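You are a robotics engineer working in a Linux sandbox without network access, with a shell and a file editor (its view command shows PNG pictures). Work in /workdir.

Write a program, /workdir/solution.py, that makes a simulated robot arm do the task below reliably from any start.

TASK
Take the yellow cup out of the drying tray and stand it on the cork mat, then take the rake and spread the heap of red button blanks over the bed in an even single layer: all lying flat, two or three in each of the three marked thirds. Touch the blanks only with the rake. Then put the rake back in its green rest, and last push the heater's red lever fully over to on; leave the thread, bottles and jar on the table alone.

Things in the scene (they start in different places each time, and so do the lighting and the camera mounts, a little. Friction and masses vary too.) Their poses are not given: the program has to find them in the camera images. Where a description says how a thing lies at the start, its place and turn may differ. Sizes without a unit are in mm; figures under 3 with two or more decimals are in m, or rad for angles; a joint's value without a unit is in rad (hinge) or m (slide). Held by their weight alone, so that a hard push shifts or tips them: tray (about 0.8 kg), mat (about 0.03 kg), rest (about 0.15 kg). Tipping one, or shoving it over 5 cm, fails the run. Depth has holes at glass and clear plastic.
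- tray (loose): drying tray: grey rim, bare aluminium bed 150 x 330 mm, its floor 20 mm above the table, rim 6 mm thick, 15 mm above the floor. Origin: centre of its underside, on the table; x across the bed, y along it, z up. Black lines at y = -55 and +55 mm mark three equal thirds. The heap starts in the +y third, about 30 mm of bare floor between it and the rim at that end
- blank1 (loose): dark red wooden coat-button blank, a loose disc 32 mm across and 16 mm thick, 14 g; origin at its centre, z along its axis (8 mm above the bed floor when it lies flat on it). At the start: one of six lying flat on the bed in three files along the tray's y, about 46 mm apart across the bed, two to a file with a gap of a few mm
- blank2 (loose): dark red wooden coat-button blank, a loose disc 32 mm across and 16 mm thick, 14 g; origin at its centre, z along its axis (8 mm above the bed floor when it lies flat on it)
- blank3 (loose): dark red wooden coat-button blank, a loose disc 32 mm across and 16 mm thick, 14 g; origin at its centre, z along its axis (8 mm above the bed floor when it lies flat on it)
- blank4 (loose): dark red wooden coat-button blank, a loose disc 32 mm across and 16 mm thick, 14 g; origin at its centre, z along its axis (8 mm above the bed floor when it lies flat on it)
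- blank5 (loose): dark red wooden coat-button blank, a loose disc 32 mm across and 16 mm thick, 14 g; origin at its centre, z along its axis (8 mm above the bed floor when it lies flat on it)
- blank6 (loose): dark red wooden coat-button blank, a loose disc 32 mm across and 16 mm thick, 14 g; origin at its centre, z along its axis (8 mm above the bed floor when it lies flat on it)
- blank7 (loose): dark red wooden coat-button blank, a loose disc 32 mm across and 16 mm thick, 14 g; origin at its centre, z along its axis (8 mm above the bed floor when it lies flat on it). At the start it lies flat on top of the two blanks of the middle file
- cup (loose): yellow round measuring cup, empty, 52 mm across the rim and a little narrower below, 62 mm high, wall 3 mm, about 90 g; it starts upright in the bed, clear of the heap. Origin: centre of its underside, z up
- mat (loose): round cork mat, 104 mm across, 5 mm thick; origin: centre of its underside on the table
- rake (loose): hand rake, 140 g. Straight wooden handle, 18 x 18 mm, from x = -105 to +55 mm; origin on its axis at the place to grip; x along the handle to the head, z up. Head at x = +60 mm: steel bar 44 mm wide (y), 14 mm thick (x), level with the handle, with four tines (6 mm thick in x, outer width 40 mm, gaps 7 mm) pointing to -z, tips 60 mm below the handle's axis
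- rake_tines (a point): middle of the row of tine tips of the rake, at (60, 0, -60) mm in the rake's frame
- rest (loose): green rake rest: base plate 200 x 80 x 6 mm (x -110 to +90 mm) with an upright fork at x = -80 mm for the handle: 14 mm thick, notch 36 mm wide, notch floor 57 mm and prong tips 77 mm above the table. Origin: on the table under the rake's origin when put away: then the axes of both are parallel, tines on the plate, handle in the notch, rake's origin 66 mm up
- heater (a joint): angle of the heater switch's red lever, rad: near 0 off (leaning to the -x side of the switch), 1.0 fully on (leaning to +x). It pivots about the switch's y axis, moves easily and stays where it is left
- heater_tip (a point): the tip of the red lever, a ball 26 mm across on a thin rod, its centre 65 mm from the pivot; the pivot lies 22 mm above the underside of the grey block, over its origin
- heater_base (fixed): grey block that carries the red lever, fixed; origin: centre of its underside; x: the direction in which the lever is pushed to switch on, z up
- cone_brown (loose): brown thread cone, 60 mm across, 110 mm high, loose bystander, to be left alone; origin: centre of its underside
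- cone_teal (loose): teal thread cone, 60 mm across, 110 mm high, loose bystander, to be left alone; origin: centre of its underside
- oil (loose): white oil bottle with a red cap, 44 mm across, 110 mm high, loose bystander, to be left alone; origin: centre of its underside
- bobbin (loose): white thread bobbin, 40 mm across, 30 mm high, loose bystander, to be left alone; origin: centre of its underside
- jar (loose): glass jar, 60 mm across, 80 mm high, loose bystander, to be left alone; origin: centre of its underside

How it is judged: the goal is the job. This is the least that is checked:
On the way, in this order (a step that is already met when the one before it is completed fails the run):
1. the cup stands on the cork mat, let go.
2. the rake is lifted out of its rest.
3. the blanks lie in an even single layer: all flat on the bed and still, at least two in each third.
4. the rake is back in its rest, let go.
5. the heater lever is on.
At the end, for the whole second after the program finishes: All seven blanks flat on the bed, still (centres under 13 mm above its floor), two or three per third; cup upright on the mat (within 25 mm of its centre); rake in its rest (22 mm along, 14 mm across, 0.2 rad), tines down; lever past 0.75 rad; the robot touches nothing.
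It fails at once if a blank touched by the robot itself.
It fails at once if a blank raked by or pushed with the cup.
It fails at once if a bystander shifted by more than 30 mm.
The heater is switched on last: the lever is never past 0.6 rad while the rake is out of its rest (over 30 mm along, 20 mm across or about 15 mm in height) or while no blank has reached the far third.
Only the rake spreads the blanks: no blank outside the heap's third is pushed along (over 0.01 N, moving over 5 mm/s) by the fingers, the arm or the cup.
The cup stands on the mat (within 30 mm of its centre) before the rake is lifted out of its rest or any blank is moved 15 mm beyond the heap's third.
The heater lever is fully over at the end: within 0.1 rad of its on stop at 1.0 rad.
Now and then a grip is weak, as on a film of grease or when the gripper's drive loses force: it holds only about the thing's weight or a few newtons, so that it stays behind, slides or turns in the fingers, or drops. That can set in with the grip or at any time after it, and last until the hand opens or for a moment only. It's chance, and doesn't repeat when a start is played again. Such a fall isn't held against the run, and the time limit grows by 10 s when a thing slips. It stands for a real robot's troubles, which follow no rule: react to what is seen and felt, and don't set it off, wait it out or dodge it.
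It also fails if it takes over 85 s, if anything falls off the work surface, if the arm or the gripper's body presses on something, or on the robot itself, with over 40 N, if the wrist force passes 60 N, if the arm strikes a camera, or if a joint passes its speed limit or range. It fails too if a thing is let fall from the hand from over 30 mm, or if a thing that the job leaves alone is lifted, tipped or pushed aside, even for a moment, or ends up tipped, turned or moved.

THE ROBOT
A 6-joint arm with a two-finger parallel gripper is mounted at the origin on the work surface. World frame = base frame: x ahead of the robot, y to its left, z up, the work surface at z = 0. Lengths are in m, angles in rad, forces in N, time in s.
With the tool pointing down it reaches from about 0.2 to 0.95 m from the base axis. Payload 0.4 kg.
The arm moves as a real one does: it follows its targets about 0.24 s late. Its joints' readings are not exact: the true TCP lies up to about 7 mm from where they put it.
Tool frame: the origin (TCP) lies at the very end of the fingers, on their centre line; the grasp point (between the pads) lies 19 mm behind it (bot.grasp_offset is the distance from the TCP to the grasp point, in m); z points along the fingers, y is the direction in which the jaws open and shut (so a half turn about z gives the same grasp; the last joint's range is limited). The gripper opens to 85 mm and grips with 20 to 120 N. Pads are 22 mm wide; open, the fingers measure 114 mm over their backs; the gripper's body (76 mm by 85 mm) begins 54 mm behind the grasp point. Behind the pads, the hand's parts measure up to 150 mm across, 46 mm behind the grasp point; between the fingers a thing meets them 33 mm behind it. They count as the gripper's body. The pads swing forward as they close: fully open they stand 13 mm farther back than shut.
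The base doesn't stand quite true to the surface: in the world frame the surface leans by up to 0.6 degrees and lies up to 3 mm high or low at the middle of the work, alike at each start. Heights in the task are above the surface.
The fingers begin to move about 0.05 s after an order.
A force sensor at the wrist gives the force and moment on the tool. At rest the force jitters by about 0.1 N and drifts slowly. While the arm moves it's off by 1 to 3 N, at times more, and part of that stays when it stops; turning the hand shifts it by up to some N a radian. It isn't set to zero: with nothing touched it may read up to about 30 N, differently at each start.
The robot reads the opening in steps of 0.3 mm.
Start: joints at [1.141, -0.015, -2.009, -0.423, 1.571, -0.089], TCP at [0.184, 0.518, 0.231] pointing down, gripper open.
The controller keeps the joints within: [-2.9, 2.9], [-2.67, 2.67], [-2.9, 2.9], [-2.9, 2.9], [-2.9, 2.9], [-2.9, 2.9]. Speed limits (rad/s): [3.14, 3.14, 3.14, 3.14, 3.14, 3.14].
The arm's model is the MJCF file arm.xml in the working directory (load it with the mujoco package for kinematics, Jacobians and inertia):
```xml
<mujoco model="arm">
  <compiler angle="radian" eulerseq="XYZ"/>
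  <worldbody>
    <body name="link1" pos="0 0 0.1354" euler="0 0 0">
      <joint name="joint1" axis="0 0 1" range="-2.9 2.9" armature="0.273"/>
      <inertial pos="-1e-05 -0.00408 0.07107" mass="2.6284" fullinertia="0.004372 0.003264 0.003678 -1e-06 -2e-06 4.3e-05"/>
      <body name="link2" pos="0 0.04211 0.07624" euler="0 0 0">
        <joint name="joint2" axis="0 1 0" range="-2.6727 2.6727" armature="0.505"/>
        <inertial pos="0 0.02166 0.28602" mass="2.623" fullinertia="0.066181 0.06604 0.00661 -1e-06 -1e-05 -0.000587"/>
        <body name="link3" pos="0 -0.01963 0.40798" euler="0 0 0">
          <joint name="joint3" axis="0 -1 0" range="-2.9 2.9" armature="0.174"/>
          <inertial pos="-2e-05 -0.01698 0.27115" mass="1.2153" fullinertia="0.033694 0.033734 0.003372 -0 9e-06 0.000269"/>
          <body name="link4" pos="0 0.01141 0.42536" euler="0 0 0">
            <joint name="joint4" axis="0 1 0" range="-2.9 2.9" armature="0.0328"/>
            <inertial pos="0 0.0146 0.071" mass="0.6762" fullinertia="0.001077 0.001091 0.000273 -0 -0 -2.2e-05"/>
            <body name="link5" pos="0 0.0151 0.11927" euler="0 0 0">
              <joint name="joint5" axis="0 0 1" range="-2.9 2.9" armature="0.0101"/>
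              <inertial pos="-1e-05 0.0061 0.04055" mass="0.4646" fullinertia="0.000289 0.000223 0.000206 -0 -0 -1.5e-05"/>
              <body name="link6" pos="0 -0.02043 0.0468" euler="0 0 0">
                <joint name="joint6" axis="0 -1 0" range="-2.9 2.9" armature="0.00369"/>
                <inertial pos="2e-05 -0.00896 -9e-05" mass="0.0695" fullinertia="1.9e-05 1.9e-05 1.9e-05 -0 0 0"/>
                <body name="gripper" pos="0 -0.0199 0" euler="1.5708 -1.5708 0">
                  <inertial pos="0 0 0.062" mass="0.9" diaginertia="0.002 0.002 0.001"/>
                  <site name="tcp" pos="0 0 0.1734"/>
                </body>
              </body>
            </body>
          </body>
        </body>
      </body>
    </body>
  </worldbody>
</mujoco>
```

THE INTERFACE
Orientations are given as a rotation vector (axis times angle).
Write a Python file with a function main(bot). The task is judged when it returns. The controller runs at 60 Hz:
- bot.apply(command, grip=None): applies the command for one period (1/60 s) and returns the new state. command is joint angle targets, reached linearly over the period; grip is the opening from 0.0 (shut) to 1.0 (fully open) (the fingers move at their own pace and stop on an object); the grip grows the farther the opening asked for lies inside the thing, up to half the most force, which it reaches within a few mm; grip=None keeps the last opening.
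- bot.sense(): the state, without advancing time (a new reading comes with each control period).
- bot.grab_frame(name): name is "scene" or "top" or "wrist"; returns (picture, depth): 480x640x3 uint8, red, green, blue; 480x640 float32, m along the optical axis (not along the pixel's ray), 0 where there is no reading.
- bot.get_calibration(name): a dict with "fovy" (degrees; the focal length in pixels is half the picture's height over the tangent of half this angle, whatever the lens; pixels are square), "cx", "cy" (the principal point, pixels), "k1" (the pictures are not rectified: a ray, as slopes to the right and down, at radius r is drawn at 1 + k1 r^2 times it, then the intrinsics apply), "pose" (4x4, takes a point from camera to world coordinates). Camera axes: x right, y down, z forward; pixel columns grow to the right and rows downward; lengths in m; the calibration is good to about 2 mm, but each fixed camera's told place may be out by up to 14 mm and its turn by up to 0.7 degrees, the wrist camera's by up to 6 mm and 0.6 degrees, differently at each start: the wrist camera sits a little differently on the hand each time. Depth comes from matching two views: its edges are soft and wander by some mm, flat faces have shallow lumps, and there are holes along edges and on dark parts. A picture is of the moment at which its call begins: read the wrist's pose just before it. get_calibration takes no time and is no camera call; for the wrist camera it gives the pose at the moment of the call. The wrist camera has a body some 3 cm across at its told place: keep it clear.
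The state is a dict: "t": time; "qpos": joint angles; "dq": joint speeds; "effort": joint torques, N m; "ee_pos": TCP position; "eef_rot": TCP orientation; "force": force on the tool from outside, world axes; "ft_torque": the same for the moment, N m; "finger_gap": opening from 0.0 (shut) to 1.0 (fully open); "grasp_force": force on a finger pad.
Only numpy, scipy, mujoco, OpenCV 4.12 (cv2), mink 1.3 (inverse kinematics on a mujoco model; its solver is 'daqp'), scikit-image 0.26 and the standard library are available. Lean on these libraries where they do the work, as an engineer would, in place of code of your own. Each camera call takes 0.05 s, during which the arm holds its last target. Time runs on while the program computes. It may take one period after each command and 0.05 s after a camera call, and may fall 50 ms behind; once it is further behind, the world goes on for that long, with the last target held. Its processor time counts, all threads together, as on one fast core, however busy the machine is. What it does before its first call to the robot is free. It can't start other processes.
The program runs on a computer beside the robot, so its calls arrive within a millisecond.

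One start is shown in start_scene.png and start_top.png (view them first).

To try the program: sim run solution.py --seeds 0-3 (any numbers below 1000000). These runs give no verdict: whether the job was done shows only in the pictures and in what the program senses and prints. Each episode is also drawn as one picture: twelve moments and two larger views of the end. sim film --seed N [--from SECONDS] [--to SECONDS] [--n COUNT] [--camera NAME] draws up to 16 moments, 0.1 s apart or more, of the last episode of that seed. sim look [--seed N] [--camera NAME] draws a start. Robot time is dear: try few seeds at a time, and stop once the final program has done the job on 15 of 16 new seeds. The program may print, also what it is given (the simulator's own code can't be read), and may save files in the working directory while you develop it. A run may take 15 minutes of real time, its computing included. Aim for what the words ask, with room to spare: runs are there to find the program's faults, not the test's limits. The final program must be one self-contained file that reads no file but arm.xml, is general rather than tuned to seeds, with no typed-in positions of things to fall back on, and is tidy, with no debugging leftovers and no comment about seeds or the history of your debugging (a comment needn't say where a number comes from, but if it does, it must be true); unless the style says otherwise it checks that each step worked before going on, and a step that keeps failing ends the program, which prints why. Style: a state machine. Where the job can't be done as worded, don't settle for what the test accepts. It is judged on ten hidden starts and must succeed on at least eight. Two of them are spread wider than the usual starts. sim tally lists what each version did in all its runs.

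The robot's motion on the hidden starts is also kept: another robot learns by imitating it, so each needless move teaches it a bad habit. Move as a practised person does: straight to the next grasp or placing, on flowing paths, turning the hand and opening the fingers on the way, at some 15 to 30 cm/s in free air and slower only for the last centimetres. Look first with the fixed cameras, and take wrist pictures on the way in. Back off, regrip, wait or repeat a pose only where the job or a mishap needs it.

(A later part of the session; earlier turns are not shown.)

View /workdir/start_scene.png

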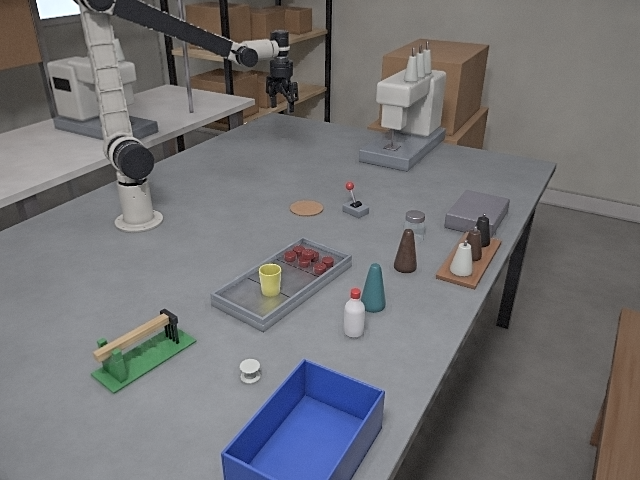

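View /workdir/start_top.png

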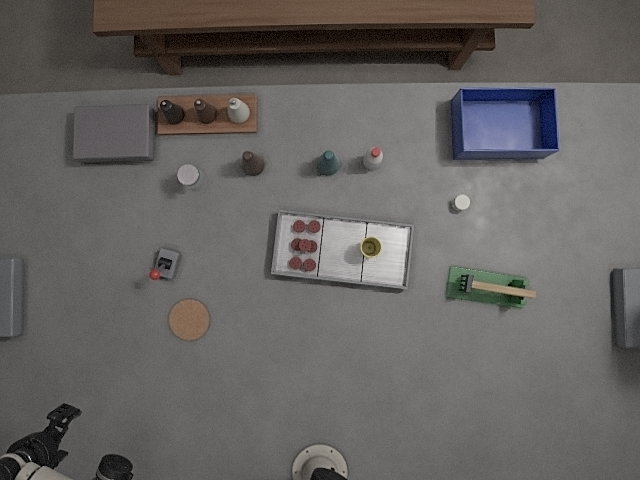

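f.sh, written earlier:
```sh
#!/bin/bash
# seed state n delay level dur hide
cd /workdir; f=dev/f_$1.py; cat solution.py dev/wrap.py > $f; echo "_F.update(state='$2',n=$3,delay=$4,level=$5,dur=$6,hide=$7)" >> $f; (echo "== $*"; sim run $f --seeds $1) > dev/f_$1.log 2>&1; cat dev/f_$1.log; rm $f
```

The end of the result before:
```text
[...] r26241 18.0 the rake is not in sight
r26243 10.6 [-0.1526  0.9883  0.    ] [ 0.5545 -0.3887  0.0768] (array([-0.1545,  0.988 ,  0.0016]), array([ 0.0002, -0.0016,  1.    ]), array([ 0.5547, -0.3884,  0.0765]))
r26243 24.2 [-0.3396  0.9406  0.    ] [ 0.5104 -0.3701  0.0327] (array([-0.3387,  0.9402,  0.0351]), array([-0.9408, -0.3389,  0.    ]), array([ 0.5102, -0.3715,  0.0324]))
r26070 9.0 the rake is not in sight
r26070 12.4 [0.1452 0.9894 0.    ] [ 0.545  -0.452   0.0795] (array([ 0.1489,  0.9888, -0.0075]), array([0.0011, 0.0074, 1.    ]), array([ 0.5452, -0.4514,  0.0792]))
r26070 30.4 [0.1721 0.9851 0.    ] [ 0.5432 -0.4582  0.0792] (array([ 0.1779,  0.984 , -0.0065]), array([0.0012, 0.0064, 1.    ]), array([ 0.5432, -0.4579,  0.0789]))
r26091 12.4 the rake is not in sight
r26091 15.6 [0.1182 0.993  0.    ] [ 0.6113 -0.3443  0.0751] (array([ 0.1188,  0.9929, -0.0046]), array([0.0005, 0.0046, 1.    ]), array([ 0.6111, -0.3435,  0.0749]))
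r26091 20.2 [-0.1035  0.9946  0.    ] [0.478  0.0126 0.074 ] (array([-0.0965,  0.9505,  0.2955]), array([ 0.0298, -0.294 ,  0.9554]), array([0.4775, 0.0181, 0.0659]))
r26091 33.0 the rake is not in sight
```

```bash
cd /workdir; PYTHONPATH=dev python3 - <<'E'
from ed import *
rep('''    if transform(rake, TINES)[2] > picture.table_z(rake[:, 3]) - 0.008 and max(counts) < 40:
''','''    head = transform(rake, TINES * [1, 0, 0])[2] - picture.table_z(rake[:, 3])
    if head > (0.05 if max(counts) < 40 else 0.062):
''')
save()
E
dev/f.sh 10 survey 1 0.7 0 99 0 & dev/f.sh 11 survey 2 0.9 0 99 0 & dev/f.sh 12 place_cup 1 1.2 0 99 0 & dev/f.sh 13 return_rake 1 0.8 0 99 0 & wait
```

```text
== 13 return_rake 1 0.8 0 99 0
seed 13: ran (36.98 s, 0.12 s of it while the program computed)
  peaks (forces smoothed over 0.04 s; joint_speed as a share of its limit): {'wrist_N': 12.34, 'joint_speed': 0.38}
  printed:
      14.3 stroke [[-46, 145], [-41, 105], [-37, -66]] 0.006 flat [[-48, 115], [46, 80], [44, 115], [-42, 78], [-2, 114], [0, 78]] proud [([6.0, 93.0], None)]
      17.9 stroke [[5, 135], [5, 14]] 0.0215 flat [[-52, -84], [44, 114], [47, 80], [-2, 114], [0, 76], [-34, -118]] proud [([5.0, 93.0], None)]
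      20.4 stroke [[50, 144], [50, 39]] 0.006 flat [[-2, 114], [44, 114], [10, 32], [-52, -83], [47, 78], [0, 78], [-34, -120]] proud []
      22.9 return [[-20, -84], [-52, -84], [54, -12], [44, 18], [10, 31], [0, 76], [-2, 114]]
      FAULT at 23.75 [ 0.524 -0.292  0.114]
    23.8 s: the fingers are empty; going to save_rake
      27.0 return [[-20, -84], [-52, -84], [54, -12], [44, 18], [10, 31], [0, 76], [-2, 114]]
    approach_tray 0.0, take_cup 2.4, grip_cup 2.8, place_cup 4.2, leave_cup 7.6, take_rake 7.9, grip_rake 10.5, lift_rake 11.8, survey 12.1, survey 16.7, survey 19.4, survey 22.1, save_rake 23.8, seek_rake 24.1, take_rake 24.9, grip_rake 24.9, lift_rake 26.6, leave_rake 29.2, switch_on 29.5
    done at 35.5 /workdir/data/r26507_874.pkl
seed 13 drawn, picture: /workdir/pics/film_36_13.png
1 run
== 12 place_cup 1 1.2 0 99 0
seed 12: ran (41.76 s, 0.12 s of it while the program computed)
  peaks (forces smoothed over 0.04 s; joint_speed as a share of its limit): {'wrist_N': 9.0, 'joint_speed': 0.46}
  printed:
      FAULT at 5.30 [0.499 0.103 0.107]
    5.4 s: the grip is weak; going to save_cup
    7.7 s: the cup lies on its side; going to stand_cup_up
      22.6 stroke [[-44, 142], [-41, 102], [-37, -66]] 0.006 flat [[-46, 112], [46, 120], [41, 90], [-43, 78], [-2, 113], [0, 80]] proud [([-1.0, 93.0], None)]
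      26.1 stroke [[-1, 135], [-1, 17]] 0.0215 flat [[46, 121], [42, 90], [-2, 113], [-46, -84], [0, 79], [-18, -97]] proud [([-1.0, 93.0], None)]
      28.4 stroke [[44, 152], [39, 112], [36, 39]] 0.006 flat [[-2, 114], [42, 90], [-2, 38], [46, 122], [0, 80], [-46, -83], [-18, -97]] proud []
      30.8 return [[-18, -93], [-46, -82], [26, -4], [46, 20], [-2, 36], [0, 80], [-2, 114]]
    approach_tray 0.0, take_cup 2.5, grip_cup 2.6, place_cup 4.1, save_cup 5.4, seek_cup 5.7, take_cup 6.4, stand_cup_up 7.7, take_cup 15.1, leave_cup 15.1, take_rake 15.9, grip_rake 18.7, lift_rake 20.1, survey 20.3, survey 24.9, survey 27.6, survey 30.2, leave_rake 33.6, switch_on 33.9
    done at 40.3 /workdir/data/r26515_878.pkl
seed 12 drawn, picture: /workdir/pics/film_37_12.png
1 run
== 10 survey 1 0.7 0 99 0
seed 10: ran (47.5 s, 0.08 s of it while the program computed)
  peaks (forces smoothed over 0.04 s; joint_speed as a share of its limit): {'wrist_N': 9.77, 'joint_speed': 0.6}
  printed:
      FAULT at 13.53 [ 0.55  -0.379  0.114]
    13.6 s: the fingers are empty; going to save_rake
    15.2 s: the rake lies on its side; going to stand_rake_up
      28.0 stroke [[-44, 144], [-41, 104], [-37, -66]] 0.006 flat [[44, 116], [-46, 80], [-46, 114], [45, 79], [0, 116], [-2, 79]] proud [([-2.0, 97.0], None)]
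      31.6 stroke [[-2, 139], [-2, 17]] 0.0215 flat [[-60, -86], [46, 78], [44, 116], [-2, 79], [0, 115], [-36, -120]] proud [([-2.0, 97.0], None)]
      34.0 stroke [[42, 145], [39, 105], [36, 39]] 0.006 flat [[46, 78], [-59, -86], [-2, 32], [-2, 78], [0, 114], [44, 115], [-36, -120]] proud []
      36.3 return [[-60, -86], [-27, -84], [51, -13], [42, 18], [-2, 32], [-2, 78], [1, 114]]
    approach_tray 0.0, take_cup 2.7, grip_cup 3.1, place_cup 4.5, leave_cup 7.8, take_rake 8.2, grip_rake 11.2, lift_rake 12.5, survey 12.8, save_rake 13.6, seek_rake 13.9, take_rake 14.7, stand_rake_up 15.2, take_rake 23.0, grip_rake 23.8, lift_rake 25.5, survey 25.8, survey 30.4, survey 33.1, survey 35.7, leave_rake 39.3, switch_on 39.6
    done at 46.0 /workdir/data/r26518_877.pkl
seed 10 drawn, picture: /workdir/pics/film_38_10.png
1 run
== 11 survey 2 0.9 0 99 0
seed 11: ran (37.04 s, 0.11 s of it while the program computed)
  peaks (forces smoothed over 0.04 s; joint_speed as a share of its limit): {'wrist_N': 10.63, 'joint_speed': 0.38}
  printed:
      14.1 stroke [[-46, 146], [-38, 106], [-36, -66]] 0.006 flat [[-48, 116], [48, 114], [-43, 79], [44, 78], [1, 113], [2, 77]] proud [([4.0, 93.0], None)]
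      FAULT at 17.45 [0.538 0.085 0.117]
    17.6 s: the grip is weak; going to save_rake
      20.8 stroke [[18, 122], [18, 16]] 0.0215 flat [[44, 79], [48, 114], [2, 115], [-46, -84], [2, 78], [-34, -122]] proud [([18.0, 80.0], None)]
      23.3 stroke [[48, 144], [48, 104], [44, 39]] 0.006 flat [[44, 78], [-46, -83], [2, 115], [48, 114], [9, 38], [0, 79], [-34, -122]] proud []
      25.6 return [[-46, -84], [-15, -84], [35, -9], [48, 18], [8, 36], [2, 78], [2, 114]]
    approach_tray 0.0, take_cup 2.8, grip_cup 2.8, place_cup 4.3, leave_cup 6.8, take_rake 7.2, grip_rake 9.9, lift_rake 11.3, survey 11.6, survey 16.5, save_rake 17.6, seek_rake 17.8, take_rake 18.4, grip_rake 18.4, lift_rake 20.1, survey 20.4, survey 22.3, survey 25.0, leave_rake 28.8, switch_on 29.1
    done at 35.6 /workdir/data/r26525_876.pkl
seed 11 drawn, picture: /workdir/pics/film_35_11.png
1 run
```

```bash
cd /workdir; sim film --seed 10 --from 14.5 --to 26 --n 16; sim film --seed 12 --from 5 --to 16 --n 16; sim tally | tail -5
```

```text
picture: /workdir/pics/part_2_10.png
picture: /workdir/pics/part_3_12.png
version 16, dev/f_13.py: 1 runs, on seeds 13; peak wrist force 12 N, highest fall 34 mm, largest shift of a thing to be left alone 0 mm
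version 17, dev/f_12.py: 1 runs, on seeds 12; peak wrist force 9 N, highest fall 23 mm, largest shift of a thing to be left alone 0 mm
version 18, dev/f_10.py: 1 runs, on seeds 10; peak wrist force 10 N, highest fall 41 mm, largest shift of a thing to be left alone 5 mm
version 19, dev/f_11.py: 1 runs, on seeds 11; peak wrist force 11 N, highest fall 23 mm, largest shift of a thing to be left alone 0 mm
The program as it stands hasn't run.
```

View /workdir/pics/part_2_10.png

View /workdir/pics/part_3_12.png

```bash
cd /workdir; cat solution.py | sed -n '/^class Job/,$p'
```

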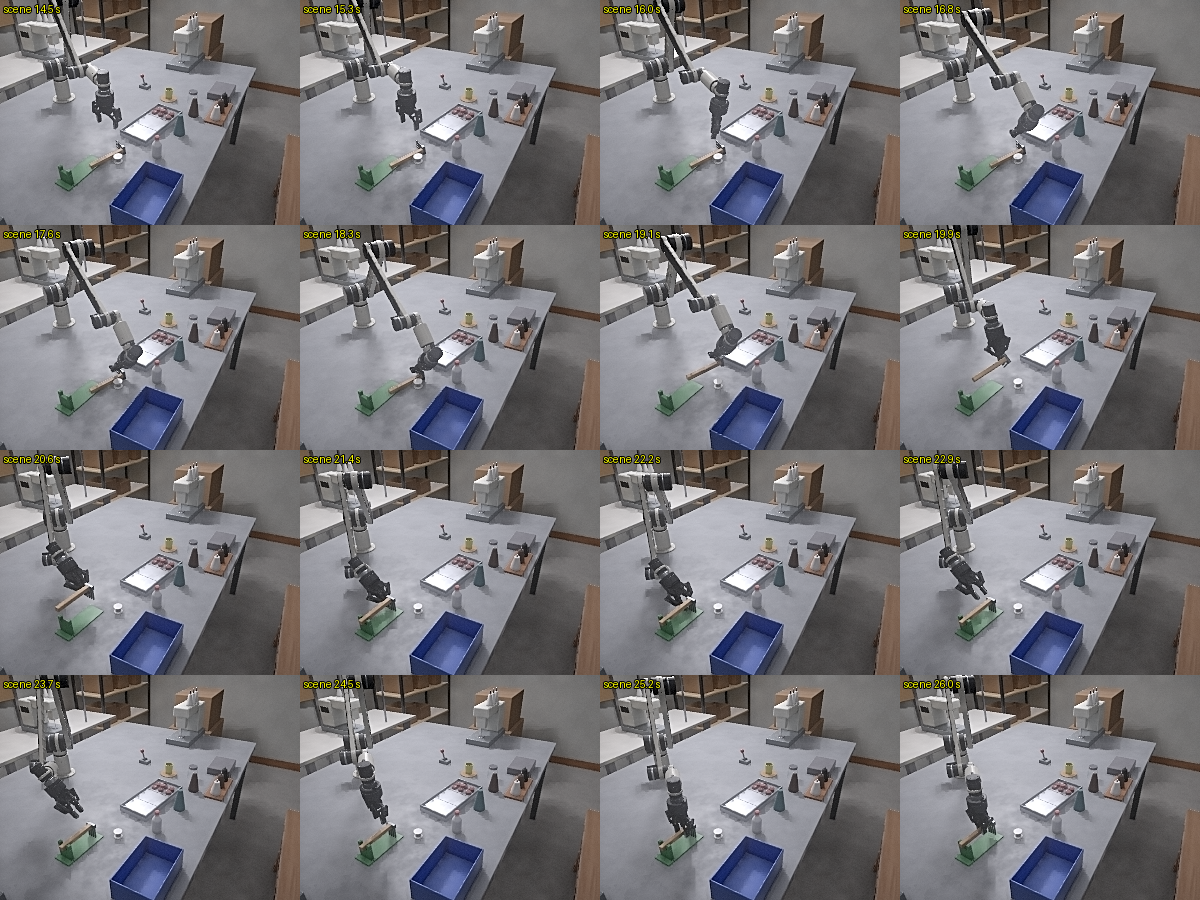

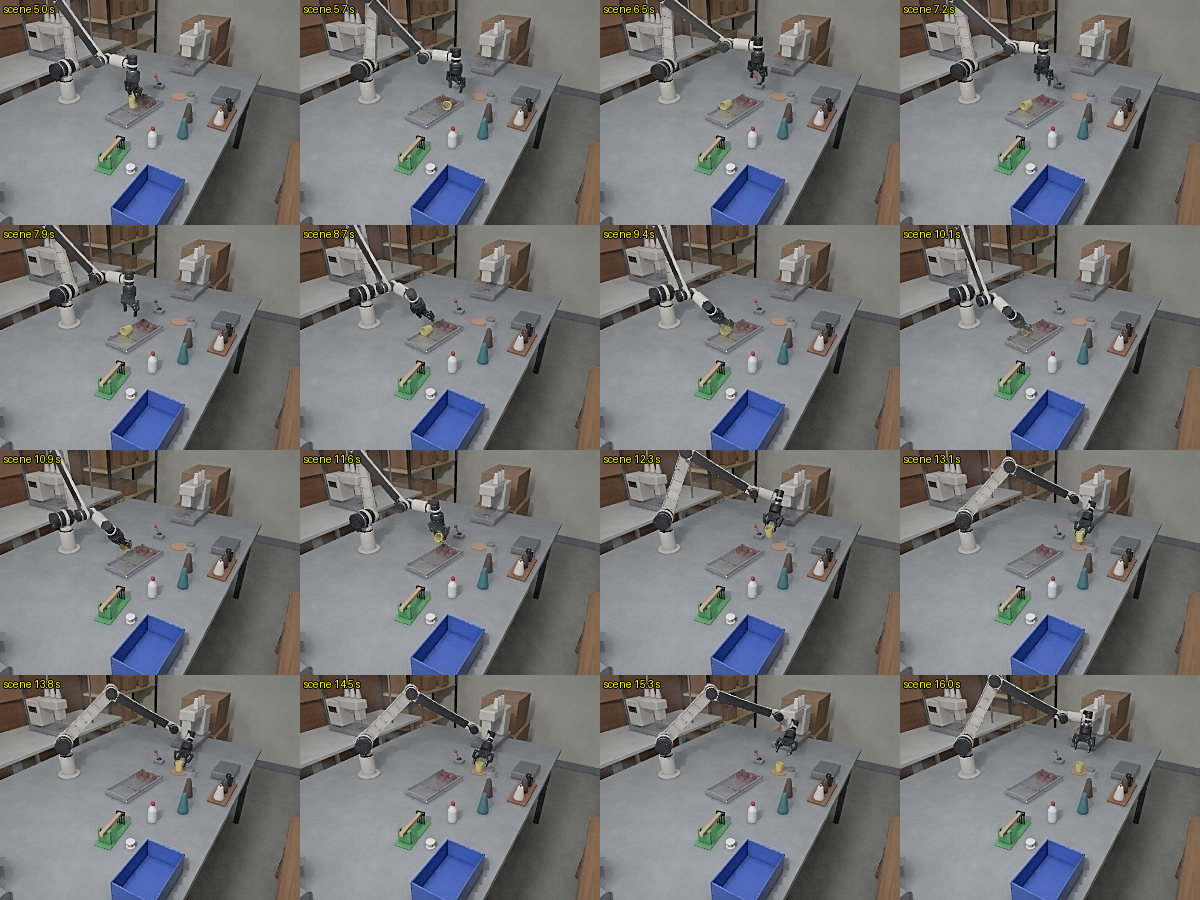

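```text
class Job:
    """Each state is a method that does one step, checks it, and returns the next state."""

    def __init__(self, bot):
        self.arm = Arm(bot)
        self.top, self.wrist = Camera(bot, "top", 1), Camera(bot, "wrist", 2)
        self.table = 0.0            # its height, as last seen from the wrist
        self.check_load = None      # while a thing is held: checks it in each wrist picture
        self.on_slip = None         # the state that answers a Slip
        self.gripped = None         # the rake's frame in the hand's, when it was gripped
        self.held = None            # the same, as last seen
        self.sag = 0.0              # how far the thing in the hand has sunk
        self.rest = None            # the rake's frame when it is put away
        self.stroke = None
        self.spread_done = False
        self.tries = Counter()

    def run(self):
        state = self.look
        while state:
            try:
                state = state()
            except Slip as slip:
                target = self.arm.target()
                self.arm.halt(raised(target, max(target[2], self.arm.pose[2])))
                self.arm.guard = self.check_load = None
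                state = self.retry(self.on_slip, str(slip), most=6)

    def retry(self, state, why, most=3):
        self.tries[state.__name__] += 1
        if self.tries[state.__name__] > most:
            raise Failure(f"{why}, and {most} tries at {state.__name__} did not mend it")
        print(f"{self.arm.clock:.1f} s: {why}; going to {state.__name__}")
        return state

    # ---- shared moves and checks

    def picture(self):
        hand = self.arm.frame
        picture = self.wrist.take()
        picture.hide_hand(hand)
        self.table = picture.table_z(picture.place[:2, 3])
        trouble = self.check_load and self.check_load(picture)
        if trouble:
            raise Slip(trouble)
        return picture

    def check_cup(self, picture):
        hand = picture.hand
        cup = picture.xyz[picture.yellow & picture.between(0.012, 0.3) & picture.near(hand[:2, 3], 0.04)]
        top = np.percentile(cup[:, 2], 98) - hand[2, 3] if len(cup) > 200 else 0.0
        self.sag = np.clip(CUP_GRIP_DEPTH - top, 0.0, CUP_GRIP_DEPTH)
        return "the cup has slid in the fingers" if self.sag > 0.008 else None

    def check_rake(self, picture):
        hand = picture.hand
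        rake = find_rake(picture, hand @ self.gripped, slack=0.015)
        if rake is None:
            self.sag = 0.03
            return "the rake is not seen in the fingers"
        self.held = np.linalg.inv(hand) @ rake
        moved = transform(self.held, TINES) - transform(self.gripped, TINES)
        self.sag = max(0.0, moved[2])
        return "the rake has moved in the fingers" if np.linalg.norm(moved) > 0.008 else None

    def travel(self, goal, load=EMPTY_HAND):
        """Leave the present course for a flowing path to the goal: up as needed, across, and down."""
        arm = self.arm
        arm.ease_off()
        safe = self.table + self.obstacles.safe_height(arm.goal, goal, load)
        if safe > arm.goal[2] + 0.006:
            arm.move(raised(arm.goal, safe), 0.2, overlap=np.inf)
        lifting = any(map(arm.is_lift, arm.moves))
        height = safe if safe > goal[2] + 0.006 else goal[2]
        arm.move(raised(goal, height), overlap=0.3 if lifting else np.inf, ramp=0.45)
        if height > goal[2]:
            arm.move(goal, 0.2, overlap=0.3)

    def sight(self, find, ahead):
        """Look for a thing from `ahead` metres before the goal onwards; mind the load until then."""
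        arm = self.arm
        while self.check_load and arm.time_left > 0.6:
            arm.wait(0.35)
            self.picture()
        for reach in (ahead, ahead / 3, 0.003):
            arm.run(lambda: arm.within(reach) and abs(arm.pose[2] - arm.goal[2]) < 0.03 + reach)
            found = find(self.picture())
            if found is not None:
                return found
        return None

    def descend(self, goal, clear):
        """Line up over the goal, no lower than `clear` unless already in line, and go down to it."""
        arm = self.arm
        offsets = [np.r_[(hand - goal)[:2] @ turn(goal[3]), hand[3] - goal[3]] for hand in (arm.pose, arm.goal)]
        if (np.abs(offsets) < [0.02, 0.007, 0.15]).all():
            arm.steer(goal, BRISK)
            return
        if arm.pose[2] < clear - 0.01:
            arm.move(raised(arm.goal, clear), BRISK, overlap=np.inf)
            arm.move(raised(goal, clear), BRISK, overlap=0.15)
        else:
            arm.steer(raised(goal, max(clear, arm.goal[2])))
        arm.move(goal, BRISK, overlap=0.35)

    def set_down(self, down, opening):
        """Lower the thing in the hand, slowly for the last stretch, and let go once it stands."""
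        arm = self.arm
        early = down[2] + self.sag + 0.007
        if arm.goal[2] > early:
            arm.move(raised(down, early), BRISK, overlap=0.35)
        arm.move(raised(down, down[2] - 0.001), SLOW, overlap=0.15, ramp=0.15)
        arm.run(lambda: arm.within(0.01) and arm.pose[2] < early + 0.005)
        arm.feel(UP, 4.0)
        self.let_go(opening)

    def lay_aside(self, down, width, load, opening):
        """Set down a thing that is held badly, stopping if it drops on the way."""
        self.arm.guard_grip(width, LEAST_GRIP)
        if distance(down, self.arm.goal) > 0.02:
            self.travel(raised(down, down[2] + self.sag + 0.02), load)
        self.set_down(down, opening)

    def let_go(self, opening):
        self.check_load = None
        self.arm.open_to(opening)

    def lift(self, height):
        self.arm.move(raised(self.arm.goal, max(height, self.arm.goal[2] + 0.001)), 0.2, overlap=np.inf)

    def search(self, locate):
        """Find a lost thing from above it, else with the top camera, drawing the arm aside if need be.
        Returns what was found and the shift that corrects it."""
        arm = self.arm
        self.let_go(MAX_OPENING)
        self.lift(self.table + 0.17)
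        arm.settle(0.015)
        with suppress(Failure):
            return locate(self.picture()), np.zeros(3)
        with suppress(Failure):
            return locate(self.top.take()), self.top_error
        self.travel(pose(direction(arm_heading(arm.goal) + 0.5) * 0.38, arm.goal[2], arm.goal[3]))
        arm.settle(0.03)
        return locate(self.top.take()), self.top_error

    def fits(self, hand, opening, ground):
        """Whether the arm can take this leaning pose without touching anything."""
        corners = np.array([(x, y * (opening / 2 + 0.004), z, 0.0)
                            for x in (-PAD_HALF_WIDTH, PAD_HALF_WIDTH) for y in (-1, 1) for z in (-0.002, -0.03)])
        spheres = np.r_[corners, HAND_SPHERES]
        spheres[:, :3] = transform(pose_to_frame(hand), spheres[:, :3]) - self.table * UP
        if spheres[:, 2].min() + self.table < ground + 0.004 or self.obstacles.touch(spheres):
            return False
        joint = self.arm.forearm_end(hand)
        return joint is not None and not self.obstacles.touch(np.r_[joint - self.table * UP, JOINT_RADIUS][None])

    def bare_spots(self, radius):
        """Places on the open table, the nearest to the hand first."""
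        spots = [reach * direction(angle) for reach in (0.34, 0.42) for angle in np.arange(-0.9, 1.0, 0.15)]
        taken = np.r_[self.obstacles.points[:, :2], [self.mat, self.mat + 0.03 * unit(-self.mat)],
                      transform(self.rest_guess, np.array([[0.09, 0, 0], [0, 0, 0]]))[:, :2]]
        spots = [spot for spot in spots if distance(taken, spot).min() > radius]
        return sorted(spots, key=lambda spot: distance(spot, self.arm.goal))[:4]

    def stand_up(self, lying, spot, depths, width, places, ground):
        """Grip a fallen thing at a spot with the hand leaning one way, turn it a quarter about the jaws'
        axis (the thing's x), and set it down with the hand leaning the other way. Returns its new frame."""
        arm = self.arm
        opening = width + 0.028
        upper = np.array([0, np.sign(lying[2, 1]), 0])

        def options():
            for depth, lean, flip in itertools.product(depths, np.radians([42, 32, 22]), (1, -1)):
                y, z = np.array([flip, 0, 0]), -np.cos(lean) * upper - np.sin(lean) * UP
                grip = frame(np.c_[np.cross(y, z), y, z], spot * (upper + [1, 0, 1]) + depth * z)
                if self.fits(frame_to_pose(lying @ grip), opening, ground):
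                    yield from ((grip, place) for place in places
                                if self.fits(frame_to_pose(place @ grip), opening, self.table))

        grip, place = next(options(), (None, None))
        if grip is None:
            raise Failure("there is no room to stand the fallen thing up again")
        take, down = frame_to_pose(lying @ grip), frame_to_pose(place @ grip)
        load = [(0.0, 0.14, 0.02)]
        arm.opening = opening
        self.travel(raised(take, take[2] + 0.06), load)
        arm.move(take, 0.1, overlap=0.1)
        arm.settle()
        arm.close_on(width)
        arm.guard_grip(width, LEAST_GRIP)
        self.lift(take[2] + 0.07)
        arm.run_to_last(0.15)
        self.travel(raised(down, down[2] + 0.06), load)
        arm.run_to_last(0.2)
        self.sag = 0.008
        self.set_down(down, opening)
        arm.wait(0.2)
        arm.move(frame_to_pose(place @ grip @ frame(np.eye(3), -0.06 * UP)), BRISK)
        arm.move(raised(arm.goal, self.table + 0.125), BRISK, overlap=0.2)
        arm.run_to_last(0.25)
        return place

    # ---- the start

    def look(self):
        view = self.top.take()
        self.cup, self.mat, self.rake = locate_cup(view), locate_mat(view), locate_rake(view)
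        self.bed = Bed(*locate_tray(view))
        self.ball, self.forward = locate_lever(view, self.bed)
        self.top_table = view.table_z(self.bed.centre)
        self.obstacles = Obstacles(view)
        self.obstacles.forget(self.cup, self.cup, CUP_RADIUS + 0.012)
        self.obstacles.forget(transform(self.rake, np.array([-0.11, 0, 0])), transform(self.rake, TINES), 0.04)
        self.obstacles.add(transform(self.rake, np.array([-0.08, 0, 0])), 0.025, PRONG_TOP)
        self.obstacles.add(self.ball, BALL_RADIUS, PIVOT_HEIGHT + LEVER + BALL_RADIUS)
        calibrate_on_fingers(self.wrist.take(), self.arm.frame, self.arm.gap)
        return self.approach_tray

    def approach_tray(self):
        """On the way to the cup, shift the top camera's layout to where the wrist sees the tray."""
        before = self.bed.centre
        self.travel(self.over_cup())
        picture = self.sight(lambda picture: picture if self.bed.find(picture) else None, 0.15)
        if picture is None:
            raise Failure("the tray is not where it was seen")
        self.bed.observe(picture)
        shift = self.bed.centre - before
        self.top_error = np.r_[shift, self.table - self.top_table]
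        self.cup, self.mat, self.ball = self.cup + shift, self.mat + shift, self.ball + shift
        self.rake[:3, 3] += self.top_error
        self.rest_guess = self.rake
        self.obstacles.points[:, :2] += shift
        return self.take_cup

    # ---- the cup

    def over_cup(self):
        rim = FLOOR + CUP_HEIGHT
        yaw = self.obstacles.roomy_yaw(self.cup, rim - CUP_GRIP_DEPTH, MAX_OPENING, self.arm.goal[3])
        return pose(self.cup, self.table + rim + 0.04, yaw)

    def take_cup(self):
        self.arm.opening = MAX_OPENING
        self.travel(self.over_cup())

        def find(picture):
            self.bed.observe(picture)
            return find_cup(picture, self.cup)

        cup = self.sight(find, 0.05)
        if cup is None:
            self.fallen_cup = find_fallen_cup(self.picture(), self.cup)
            if self.fallen_cup is None:
                return self.retry(self.seek_cup, "the cup is not seen there")
            return self.retry(self.stand_cup_up, "the cup lies on its side", most=2)
        self.cup_rim = cup
        return self.leave_cup if distance(cup, self.mat) < 0.015 else self.grip_cup

    def grip_cup(self):
        arm, rim = self.arm, self.cup_rim
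        self.cup = rim[:2]
        height = rim[2] - CUP_GRIP_DEPTH
        yaw = self.obstacles.roomy_yaw(rim, height - self.table, MAX_OPENING, arm.goal[3])
        self.cup_grip = pose(rim, height, yaw)
        arm.opening = MAX_OPENING
        self.descend(self.cup_grip, rim[2] + 0.015)
        arm.settle(0.004)
        self.on_slip, self.check_load, self.sag = self.save_cup, self.check_cup, 0.0
        arm.close_on(CUP_WIDTH)
        return self.place_cup

    def place_cup(self):
        arm = self.arm
        height = MAT_THICK + CUP_HEIGHT - CUP_GRIP_DEPTH
        yaw = self.obstacles.roomy_yaw(self.mat, height, 0.07, arm.goal[3])
        self.travel(pose(self.mat, self.table + height + 0.04, yaw), WITH_CUP)
        mat = self.sight(lambda picture: find_mat(picture, self.mat), 0.06)
        if mat is None:
            raise Failure("the mat is not where it was seen")
        self.mat = self.cup = mat[:2]
        arm.steer(pose(mat, arm.goal[2], yaw))
        self.set_down(pose(mat, mat[2] - MAT_THICK + height, yaw), 0.07)
        return self.leave_cup

    def leave_cup(self):
        self.lift(self.table + MAT_THICK + CUP_HEIGHT + 0.035)
        self.arm.run_to_last(0.3)
        cup = find_cup(self.picture(), self.mat)
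        if cup is None or distance(cup, self.mat) > 0.015:
            return self.retry(self.take_cup, "the cup does not stand in the middle of the mat")
        self.obstacles.add(cup, CUP_RADIUS, MAT_THICK + CUP_HEIGHT)
        return self.take_rake

    def save_cup(self):
        """After a slip: go on if all is well again, else stand the cup nearby and take a fresh grip."""
        arm = self.arm
        trouble = self.check_cup(self.picture())
        if not trouble and arm.holds(CUP_WIDTH, FIRM_GRIP):
            arm.guard_grip(CUP_WIDTH)
            self.check_load = self.check_cup
            return self.place_cup
        if arm.holds(CUP_WIDTH, LEAST_GRIP):
            down = min(self.places_for_cup(), key=lambda place: distance(place, arm.goal))
            self.lay_aside(down, CUP_WIDTH, WITH_CUP, MAX_OPENING)
        else:
            self.let_go(MAX_OPENING)
            arm.settle(0.01)
        self.cup = arm.pose[:2]
        cup = find_cup(self.picture(), self.cup)
        if cup is None:
            return self.seek_cup
        self.cup, self.cup_rim = cup[:2], cup
        return self.leave_cup if distance(cup, self.mat) < 0.015 else self.grip_cup

    def places_for_cup(self):
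        """Hand poses that stand the cup where it came from, on the mat, or on bare bed or table."""
        here, height = self.arm.goal, self.table + CUP_HEIGHT - CUP_GRIP_DEPTH
        yield self.cup_grip
        yield pose(self.mat, height + MAT_THICK, here[3])
        for offset in itertools.product(np.arange(-0.09, 0.1, 0.03), repeat=2):
            spot = here[:2] + offset
            x, y = self.bed.to_tray(spot)
            if abs(x) < 0.035 and -0.125 < y < 0.0:
                ground = FLOOR
            elif (distance(self.obstacles.points, spot).min() > CUP_RADIUS + 0.025
                  and distance(spot, self.mat) > MAT_RADIUS + CUP_RADIUS
                  and box_distance(np.array([x, y]), BED_HALF) > 0.05):
                ground = 0.0
            else:
                continue
            if self.obstacles.clearance(spot, height + ground - self.table, here[3], MAX_OPENING) > 0.012:
                yield pose(spot, height + ground, here[3])

    def stand_cup_up(self):
        grounds = [np.r_[self.mat, self.table + MAT_THICK]] + [np.r_[spot, self.table] for spot in self.bare_spots(0.08)]
        places = [level_frame(ground, yaw) for ground in grounds for yaw in np.radians(np.arange(0, 360, 45))]
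        in_tray = box_distance(self.bed.to_tray(self.fallen_cup[:, 3]), BED_HALF) < 0.02
        self.on_slip = self.seek_cup
        self.cup = self.stand_up(self.fallen_cup, np.array([0, 0, 0.038]), (0.013, 0.008, 0.003), CUP_WIDTH - 0.002,
                                 places, self.bed.floor if in_tray else self.table)[:2, 3]
        return self.take_cup

    def seek_cup(self):
        cup, shift = self.search(locate_cup)
        self.cup = cup + shift[:2]
        return self.take_cup

    # ---- the rake

    def ground_under(self, point):
        """The height that the fingertips must stay above: the table's, or that of the rim and the blanks."""
        xy = self.bed.to_tray(point)
        if box_distance(xy, BED_HALF) > 0.05:
            return self.table
        stacked = (distance(self.bed.cells[self.bed.map == Bed.PROUD], xy) < 0.035).any()
        return self.bed.floor + BLANK_THICK * (2 if stacked else 1)

    def grip_pose(self):
        balance = transform(self.rake, np.array([RAKE_BALANCE, 0, 0]))
        depth = np.clip(balance[2] - self.ground_under(balance) - 0.009, 0.001, RAKE_GRIP_DEPTH)
        return frame_to_pose(self.rake @ frame(np.diag([1, -1, -1]), [RAKE_BALANCE, 0, -depth]))

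    def take_rake(self):
        self.travel(raised(self.grip_pose(), self.table + PRONG_TOP + 0.045))
        rake = self.sight(lambda picture: find_loose_rake(picture, self.rake), 0.05)
        if rake is None:
            return self.retry(self.seek_rake, "the rake is not seen there", most=2)
        self.rake = rake
        if self.rest is None:
            self.obstacles.cap(self.bed, FLOOR + BLANK_THICK)     # the rake hovers above the heap anyway
            self.rest = level_frame(rake[:3, 3], heading(rake[:, 0]))
        if rake[2, 2] < 0.5:
            return self.retry(self.stand_rake_up, "the rake lies on its side", most=2)
        return self.leave_rake if self.spread_done and put_away(rake, self.rest) else self.grip_rake

    def grip_rake(self):
        arm = self.arm
        arm.opening = RAKE_OPENING
        self.descend(self.grip_pose(), self.rake[2, 3] + 0.025)
        arm.settle(0.004)
        self.gripped = self.held = np.linalg.inv(pose_to_frame(arm.goal)) @ self.rake
        self.on_slip, self.check_load, self.sag = self.save_rake, self.check_rake, 0.0
        arm.close_on(HANDLE)
        return self.lift_rake

    def lift_rake(self):
        arm = self.arm
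        level = level_frame(np.r_[self.rake[:2, 3], self.table + FLOOR + HOVER_HEIGHT - TINES[2]], heading(self.rake[:, 0]))
        arm.move(self.hand_for(level), 0.2)
        arm.run_to_last(0.35)
        self.picture()
        self.gripped = self.held
        return self.return_rake if self.spread_done else self.survey

    def hand_for(self, rake):
        return frame_to_pose(rake @ np.linalg.inv(self.held))

    def rake_over_bed(self, xy, height):
        """The rake's frame with its tine tips here over the bed and its head towards the +y end."""
        axes = Rotation.from_euler("z", self.bed.yaw + np.pi / 2).as_matrix()
        return frame(axes, np.r_[self.bed.to_world(xy), self.bed.floor + height] - axes @ TINES)

    def tines_at(self, xy, height):
        return self.hand_for(self.rake_over_bed(xy, height))

    def tines_now(self, hand):
        return transform(pose_to_frame(hand) @ self.held, TINES)

    def choose_stroke(self, flat, proud):
        """The best stroke, leaning to those with room for the hand and nearer the robot; or None."""
        def cost(option):
            price, stroke = option
            hands = np.linspace(*(self.tines_at(stroke.path[end], stroke.height) for end in (0, -1)), 6)
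            room = min(self.obstacles.clearance(h, h[2] - self.table, h[3], HANDLE) for h in hands)
            return price + 40 * max(0.0, 0.012 - room) + 0.5 * np.hypot(*hands[0, :2])

        options = sorted([*pushes(flat, proud), *skims(flat, proud)], key=lambda option: option[0])
        return min(options[:6], key=cost)[1] if options else None

    def survey(self):
        """Carry the rake towards the next stroke, choosing it afresh with each picture of the bed.
        With no stroke in prospect, pass over the part of the bed not seen since the last one."""
        arm, bed = self.arm, self.bed
        aim, turned_back = None, 0
        while True:
            if spread_evenly(*bed.blanks()):
                self.spread_done = True
                return self.return_rake
            flat, proud = bed.likely_blanks()
            counted = len(flat) + len(proud) == BLANKS
            self.stroke = None
            if proud or (counted and not spread_evenly(flat, proud)):
                self.stroke = self.choose_stroke(flat, proud)
                if self.stroke is None and counted:
                    raise Failure("no stroke can reach the blanks that must move")
            if self.stroke:
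                wanted = self.stroke.path[0]
            elif aim is not None and abs(aim[1]) == SWEEP and not arm.within(0.02):
                wanted = aim
            else:
                turned_back += 1
                if turned_back > 3:
                    raise Failure(f"{len(flat) + len(proud)} blanks are seen on the bed instead of {BLANKS}")
                if turned_back > 1 and not counted:
                    bed.expected = []
                here = bed.to_tray(self.tines_now(arm.goal))
                wanted = np.array([np.clip(here[0], -0.03, 0.03), -SWEEP if here[1] > -0.05 else SWEEP])

            if self.stroke and aim is not None and distance(wanted, aim) < 0.02 and arm.within(0.06):
                return self.rake_stroke
            if aim is None or distance(wanted, aim) > 0.004:
                aim = wanted
                self.travel(self.tines_at(aim, HOVER_HEIGHT), WITH_RAKE)
            over_bed = box_distance(bed.to_tray(arm.pose), BED_HALF) < 0.05
            arm.wait(0.2 if over_bed else 0.35)
            bed.observe(self.picture())

    def rake_stroke(self):
        arm, (path, height, speed, flat, _) = self.arm, self.stroke
        self.tries["strokes"] += 1
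        if self.tries["strokes"] > MOST_STROKES:
            raise Failure(f"the blanks are still not spread after {MOST_STROKES} strokes")
        self.bed.forget(path[0], path[-1] + 0.05 * unit(path[-1] - path[0]), 0.036)
        self.bed.expected = flat
        arm.steer(self.tines_at(path[0], HOVER_HEIGHT))
        arm.move(self.tines_at(path[0], height), BRISK, overlap=0.25)
        for overlap, xy in zip([0.1, 0.25], path[1:]):
            arm.move(self.tines_at(xy, height), speed, overlap, ramp=0.25)
        arm.move(self.tines_at(path[-1], HOVER_HEIGHT), BRISK, overlap=0.08)
        arm.run_to_last(0.32)
        return self.survey

    def return_rake(self):
        arm = self.arm
        down = self.hand_for(self.rest)
        self.travel(raised(down, down[2] + 0.04), WITH_RAKE)
        rest = self.sight(lambda picture: find_rest(picture, self.rest), 0.05)
        self.rest = self.rake = self.rest if rest is None else rest
        down = self.hand_for(self.rest)
        arm.steer(raised(down, arm.goal[2]))
        self.set_down(down, RAKE_OPENING)
        return self.leave_rake

    def leave_rake(self):
        self.lift(self.table + PRONG_TOP + 0.035)
        self.arm.run_to_last(0.3)
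        rake = find_rake(self.picture(), self.rest)
        if rake is None or not put_away(rake, self.rest):
            return self.retry(self.take_rake, "the rake does not lie properly in its rest")
        self.obstacles.add(transform(rake, TINES), 0.022, PRONG_TOP)
        return self.switch_on

    def save_rake(self):
        """After a slip: go on if all is well again, else lay the rake nearby and take a fresh grip."""
        arm = self.arm
        trouble = self.check_rake(self.picture())
        self.held = self.gripped
        guess = pose_to_frame(arm.goal) @ self.held
        if not trouble and arm.holds(HANDLE, FIRM_GRIP):
            arm.guard_grip(HANDLE)
            self.rake, self.check_load = guess, self.check_rake
            return self.lift_rake
        if arm.holds(HANDLE, LEAST_GRIP):
            tines = transform(guess, TINES)
            guess = min(self.places_for_rake(tines), key=lambda place: distance(transform(place, TINES), tines))
            self.lay_aside(self.hand_for(guess), HANDLE, WITH_RAKE, RAKE_OPENING)
            arm.wait(0.15)
        else:
            self.let_go(RAKE_OPENING)
            arm.settle(0.01)
            guess = self.rake
        rake = find_loose_rake(self.picture(), guess)
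        if rake is None or rake[2, 2] < 0.5 or distance(transform(rake, TINES), transform(guess, TINES)) > 0.025:
            return self.seek_rake
        self.rake = rake
        self.forget_bed_under_rake()
        return self.leave_rake if self.spread_done and put_away(rake, self.rest) else self.grip_rake

    def places_for_rake(self, tines):
        """Frames of the rake in its rest, or on the bed with bare floor under the tines."""
        yield self.rest
        here = self.bed.to_tray(tines)
        spots = centres(*self.bed.likely_blanks())
        if box_distance(here, BED_HALF - TINES_HALF) < 0 and tines[2] < self.bed.floor + BLANK_THICK:
            yield self.rake_over_bed(here, 0.0)
        grid = self.bed.cells[box_distance(self.bed.cells, BED_HALF - TINES_HALF) < -0.01][::5]
        room = box_distance(grid[:, None] - spots, TINES_HALF).min(axis=1, initial=1.0)
        bare = grid[room > BLANK_RADIUS + 0.005]
        if len(bare):
            yield self.rake_over_bed(bare[distance(bare, here).argmin()], 0.0)

    def forget_bed_under_rake(self):
        ends = self.bed.to_tray(transform(self.rake, np.array([[-0.11, 0, 0], TINES])))
        if box_distance(ends, BED_HALF).min() < 0.02:
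            self.bed.expected = self.bed.likely_blanks()[0]
            self.bed.forget(*ends, 0.08)
            self.spread_done = False

    def stand_rake_up(self):
        """By its tines, and into its rest or else onto its tines and its tail on the open table."""
        places = [self.rest]
        for spot, yaw in itertools.product(self.bare_spots(0.13), (1.5, 0.8, 2.2, 0.0, -0.8, -1.5)):
            axes = Rotation.from_euler("ZY", [heading(spot) + yaw, -RAKE_SLOPE]).as_matrix()
            places.append(frame(axes, np.r_[spot, self.table - (axes @ TINES)[2]]))
        self.on_slip = self.seek_rake
        self.rake = self.stand_up(self.rake, np.array([TINES[0], 0.012, -0.038]), (0.007, 0.002), 0.008,
                                  places, self.ground_under(transform(self.rake, 0.8 * TINES + [0.012, 0, 0])))
        return self.take_rake

    def seek_rake(self):
        self.rake, shift = self.search(locate_rake)
        self.rake[:3, 3] += shift
        self.forget_bed_under_rake()
        return self.take_rake

    # ---- the heater

    def switch_on(self):
        """Push the ball along its arc with the flat side of the shut fingers, up to the stop."""
        arm = self.arm
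        touch = BALL_RADIUS + PAD_HALF_WIDTH
        hover = self.table + PIVOT_HEIGHT + LEVER + BALL_RADIUS + 0.03
        self.travel(pose(self.ball - self.forward * (touch + 0.012), hover, heading(self.forward)))
        arm.run(lambda: arm.within(0.4))
        arm.opening = 0.0
        switch = self.sight(lambda picture: find_switch(picture, self.ball, self.forward), 0.06)
        if switch is None:
            raise Failure("the lever is not where it was seen")
        self.forward = forward = switch.forward

        def behind_ball(angle, gap=0.0):
            lean = angle - LEVER_LEAN
            xy = switch.pivot[:2] + forward * (LEVER * np.sin(lean) - touch - gap)
            return pose(xy, switch.pivot[2] + LEVER * np.cos(lean) - 0.009, heading(forward))

        self.descend(behind_ball(switch.angle, 0.012), hover - 0.01)
        for overlap, angle in zip([0.12, 0.2, 0.2, 0.2], np.linspace(min(switch.angle, 0.8), 0.88, 4)):
            arm.move(behind_ball(angle), 0.1, overlap, ramp=0.2)
        arm.move(raised(behind_ball(1.0, -0.005), arm.goal[2]), 0.014, overlap=0.1, ramp=0.15)
        arm.run(lambda: (arm.pose - behind_ball(0.7))[:2] @ forward > 0)
        at_stop = arm.feel(-np.r_[forward, 0], 4.0)

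        arm.move(raised(behind_ball(1.0, 0.025), hover), BRISK)
        arm.settle(0.015)
        switch = find_switch(self.picture(), switch.pivot, forward)
        if switch is not None:
            self.ball = switch.ball[:2]
        if switch is None or switch.angle < (0.88 if at_stop else 0.95):
            return self.retry(self.switch_on, "the lever is not fully over")
        return None


def main(bot):
    try:
        Job(bot).run()
    except Failure as failure:
        print(f"Stopped: {failure}.")
```

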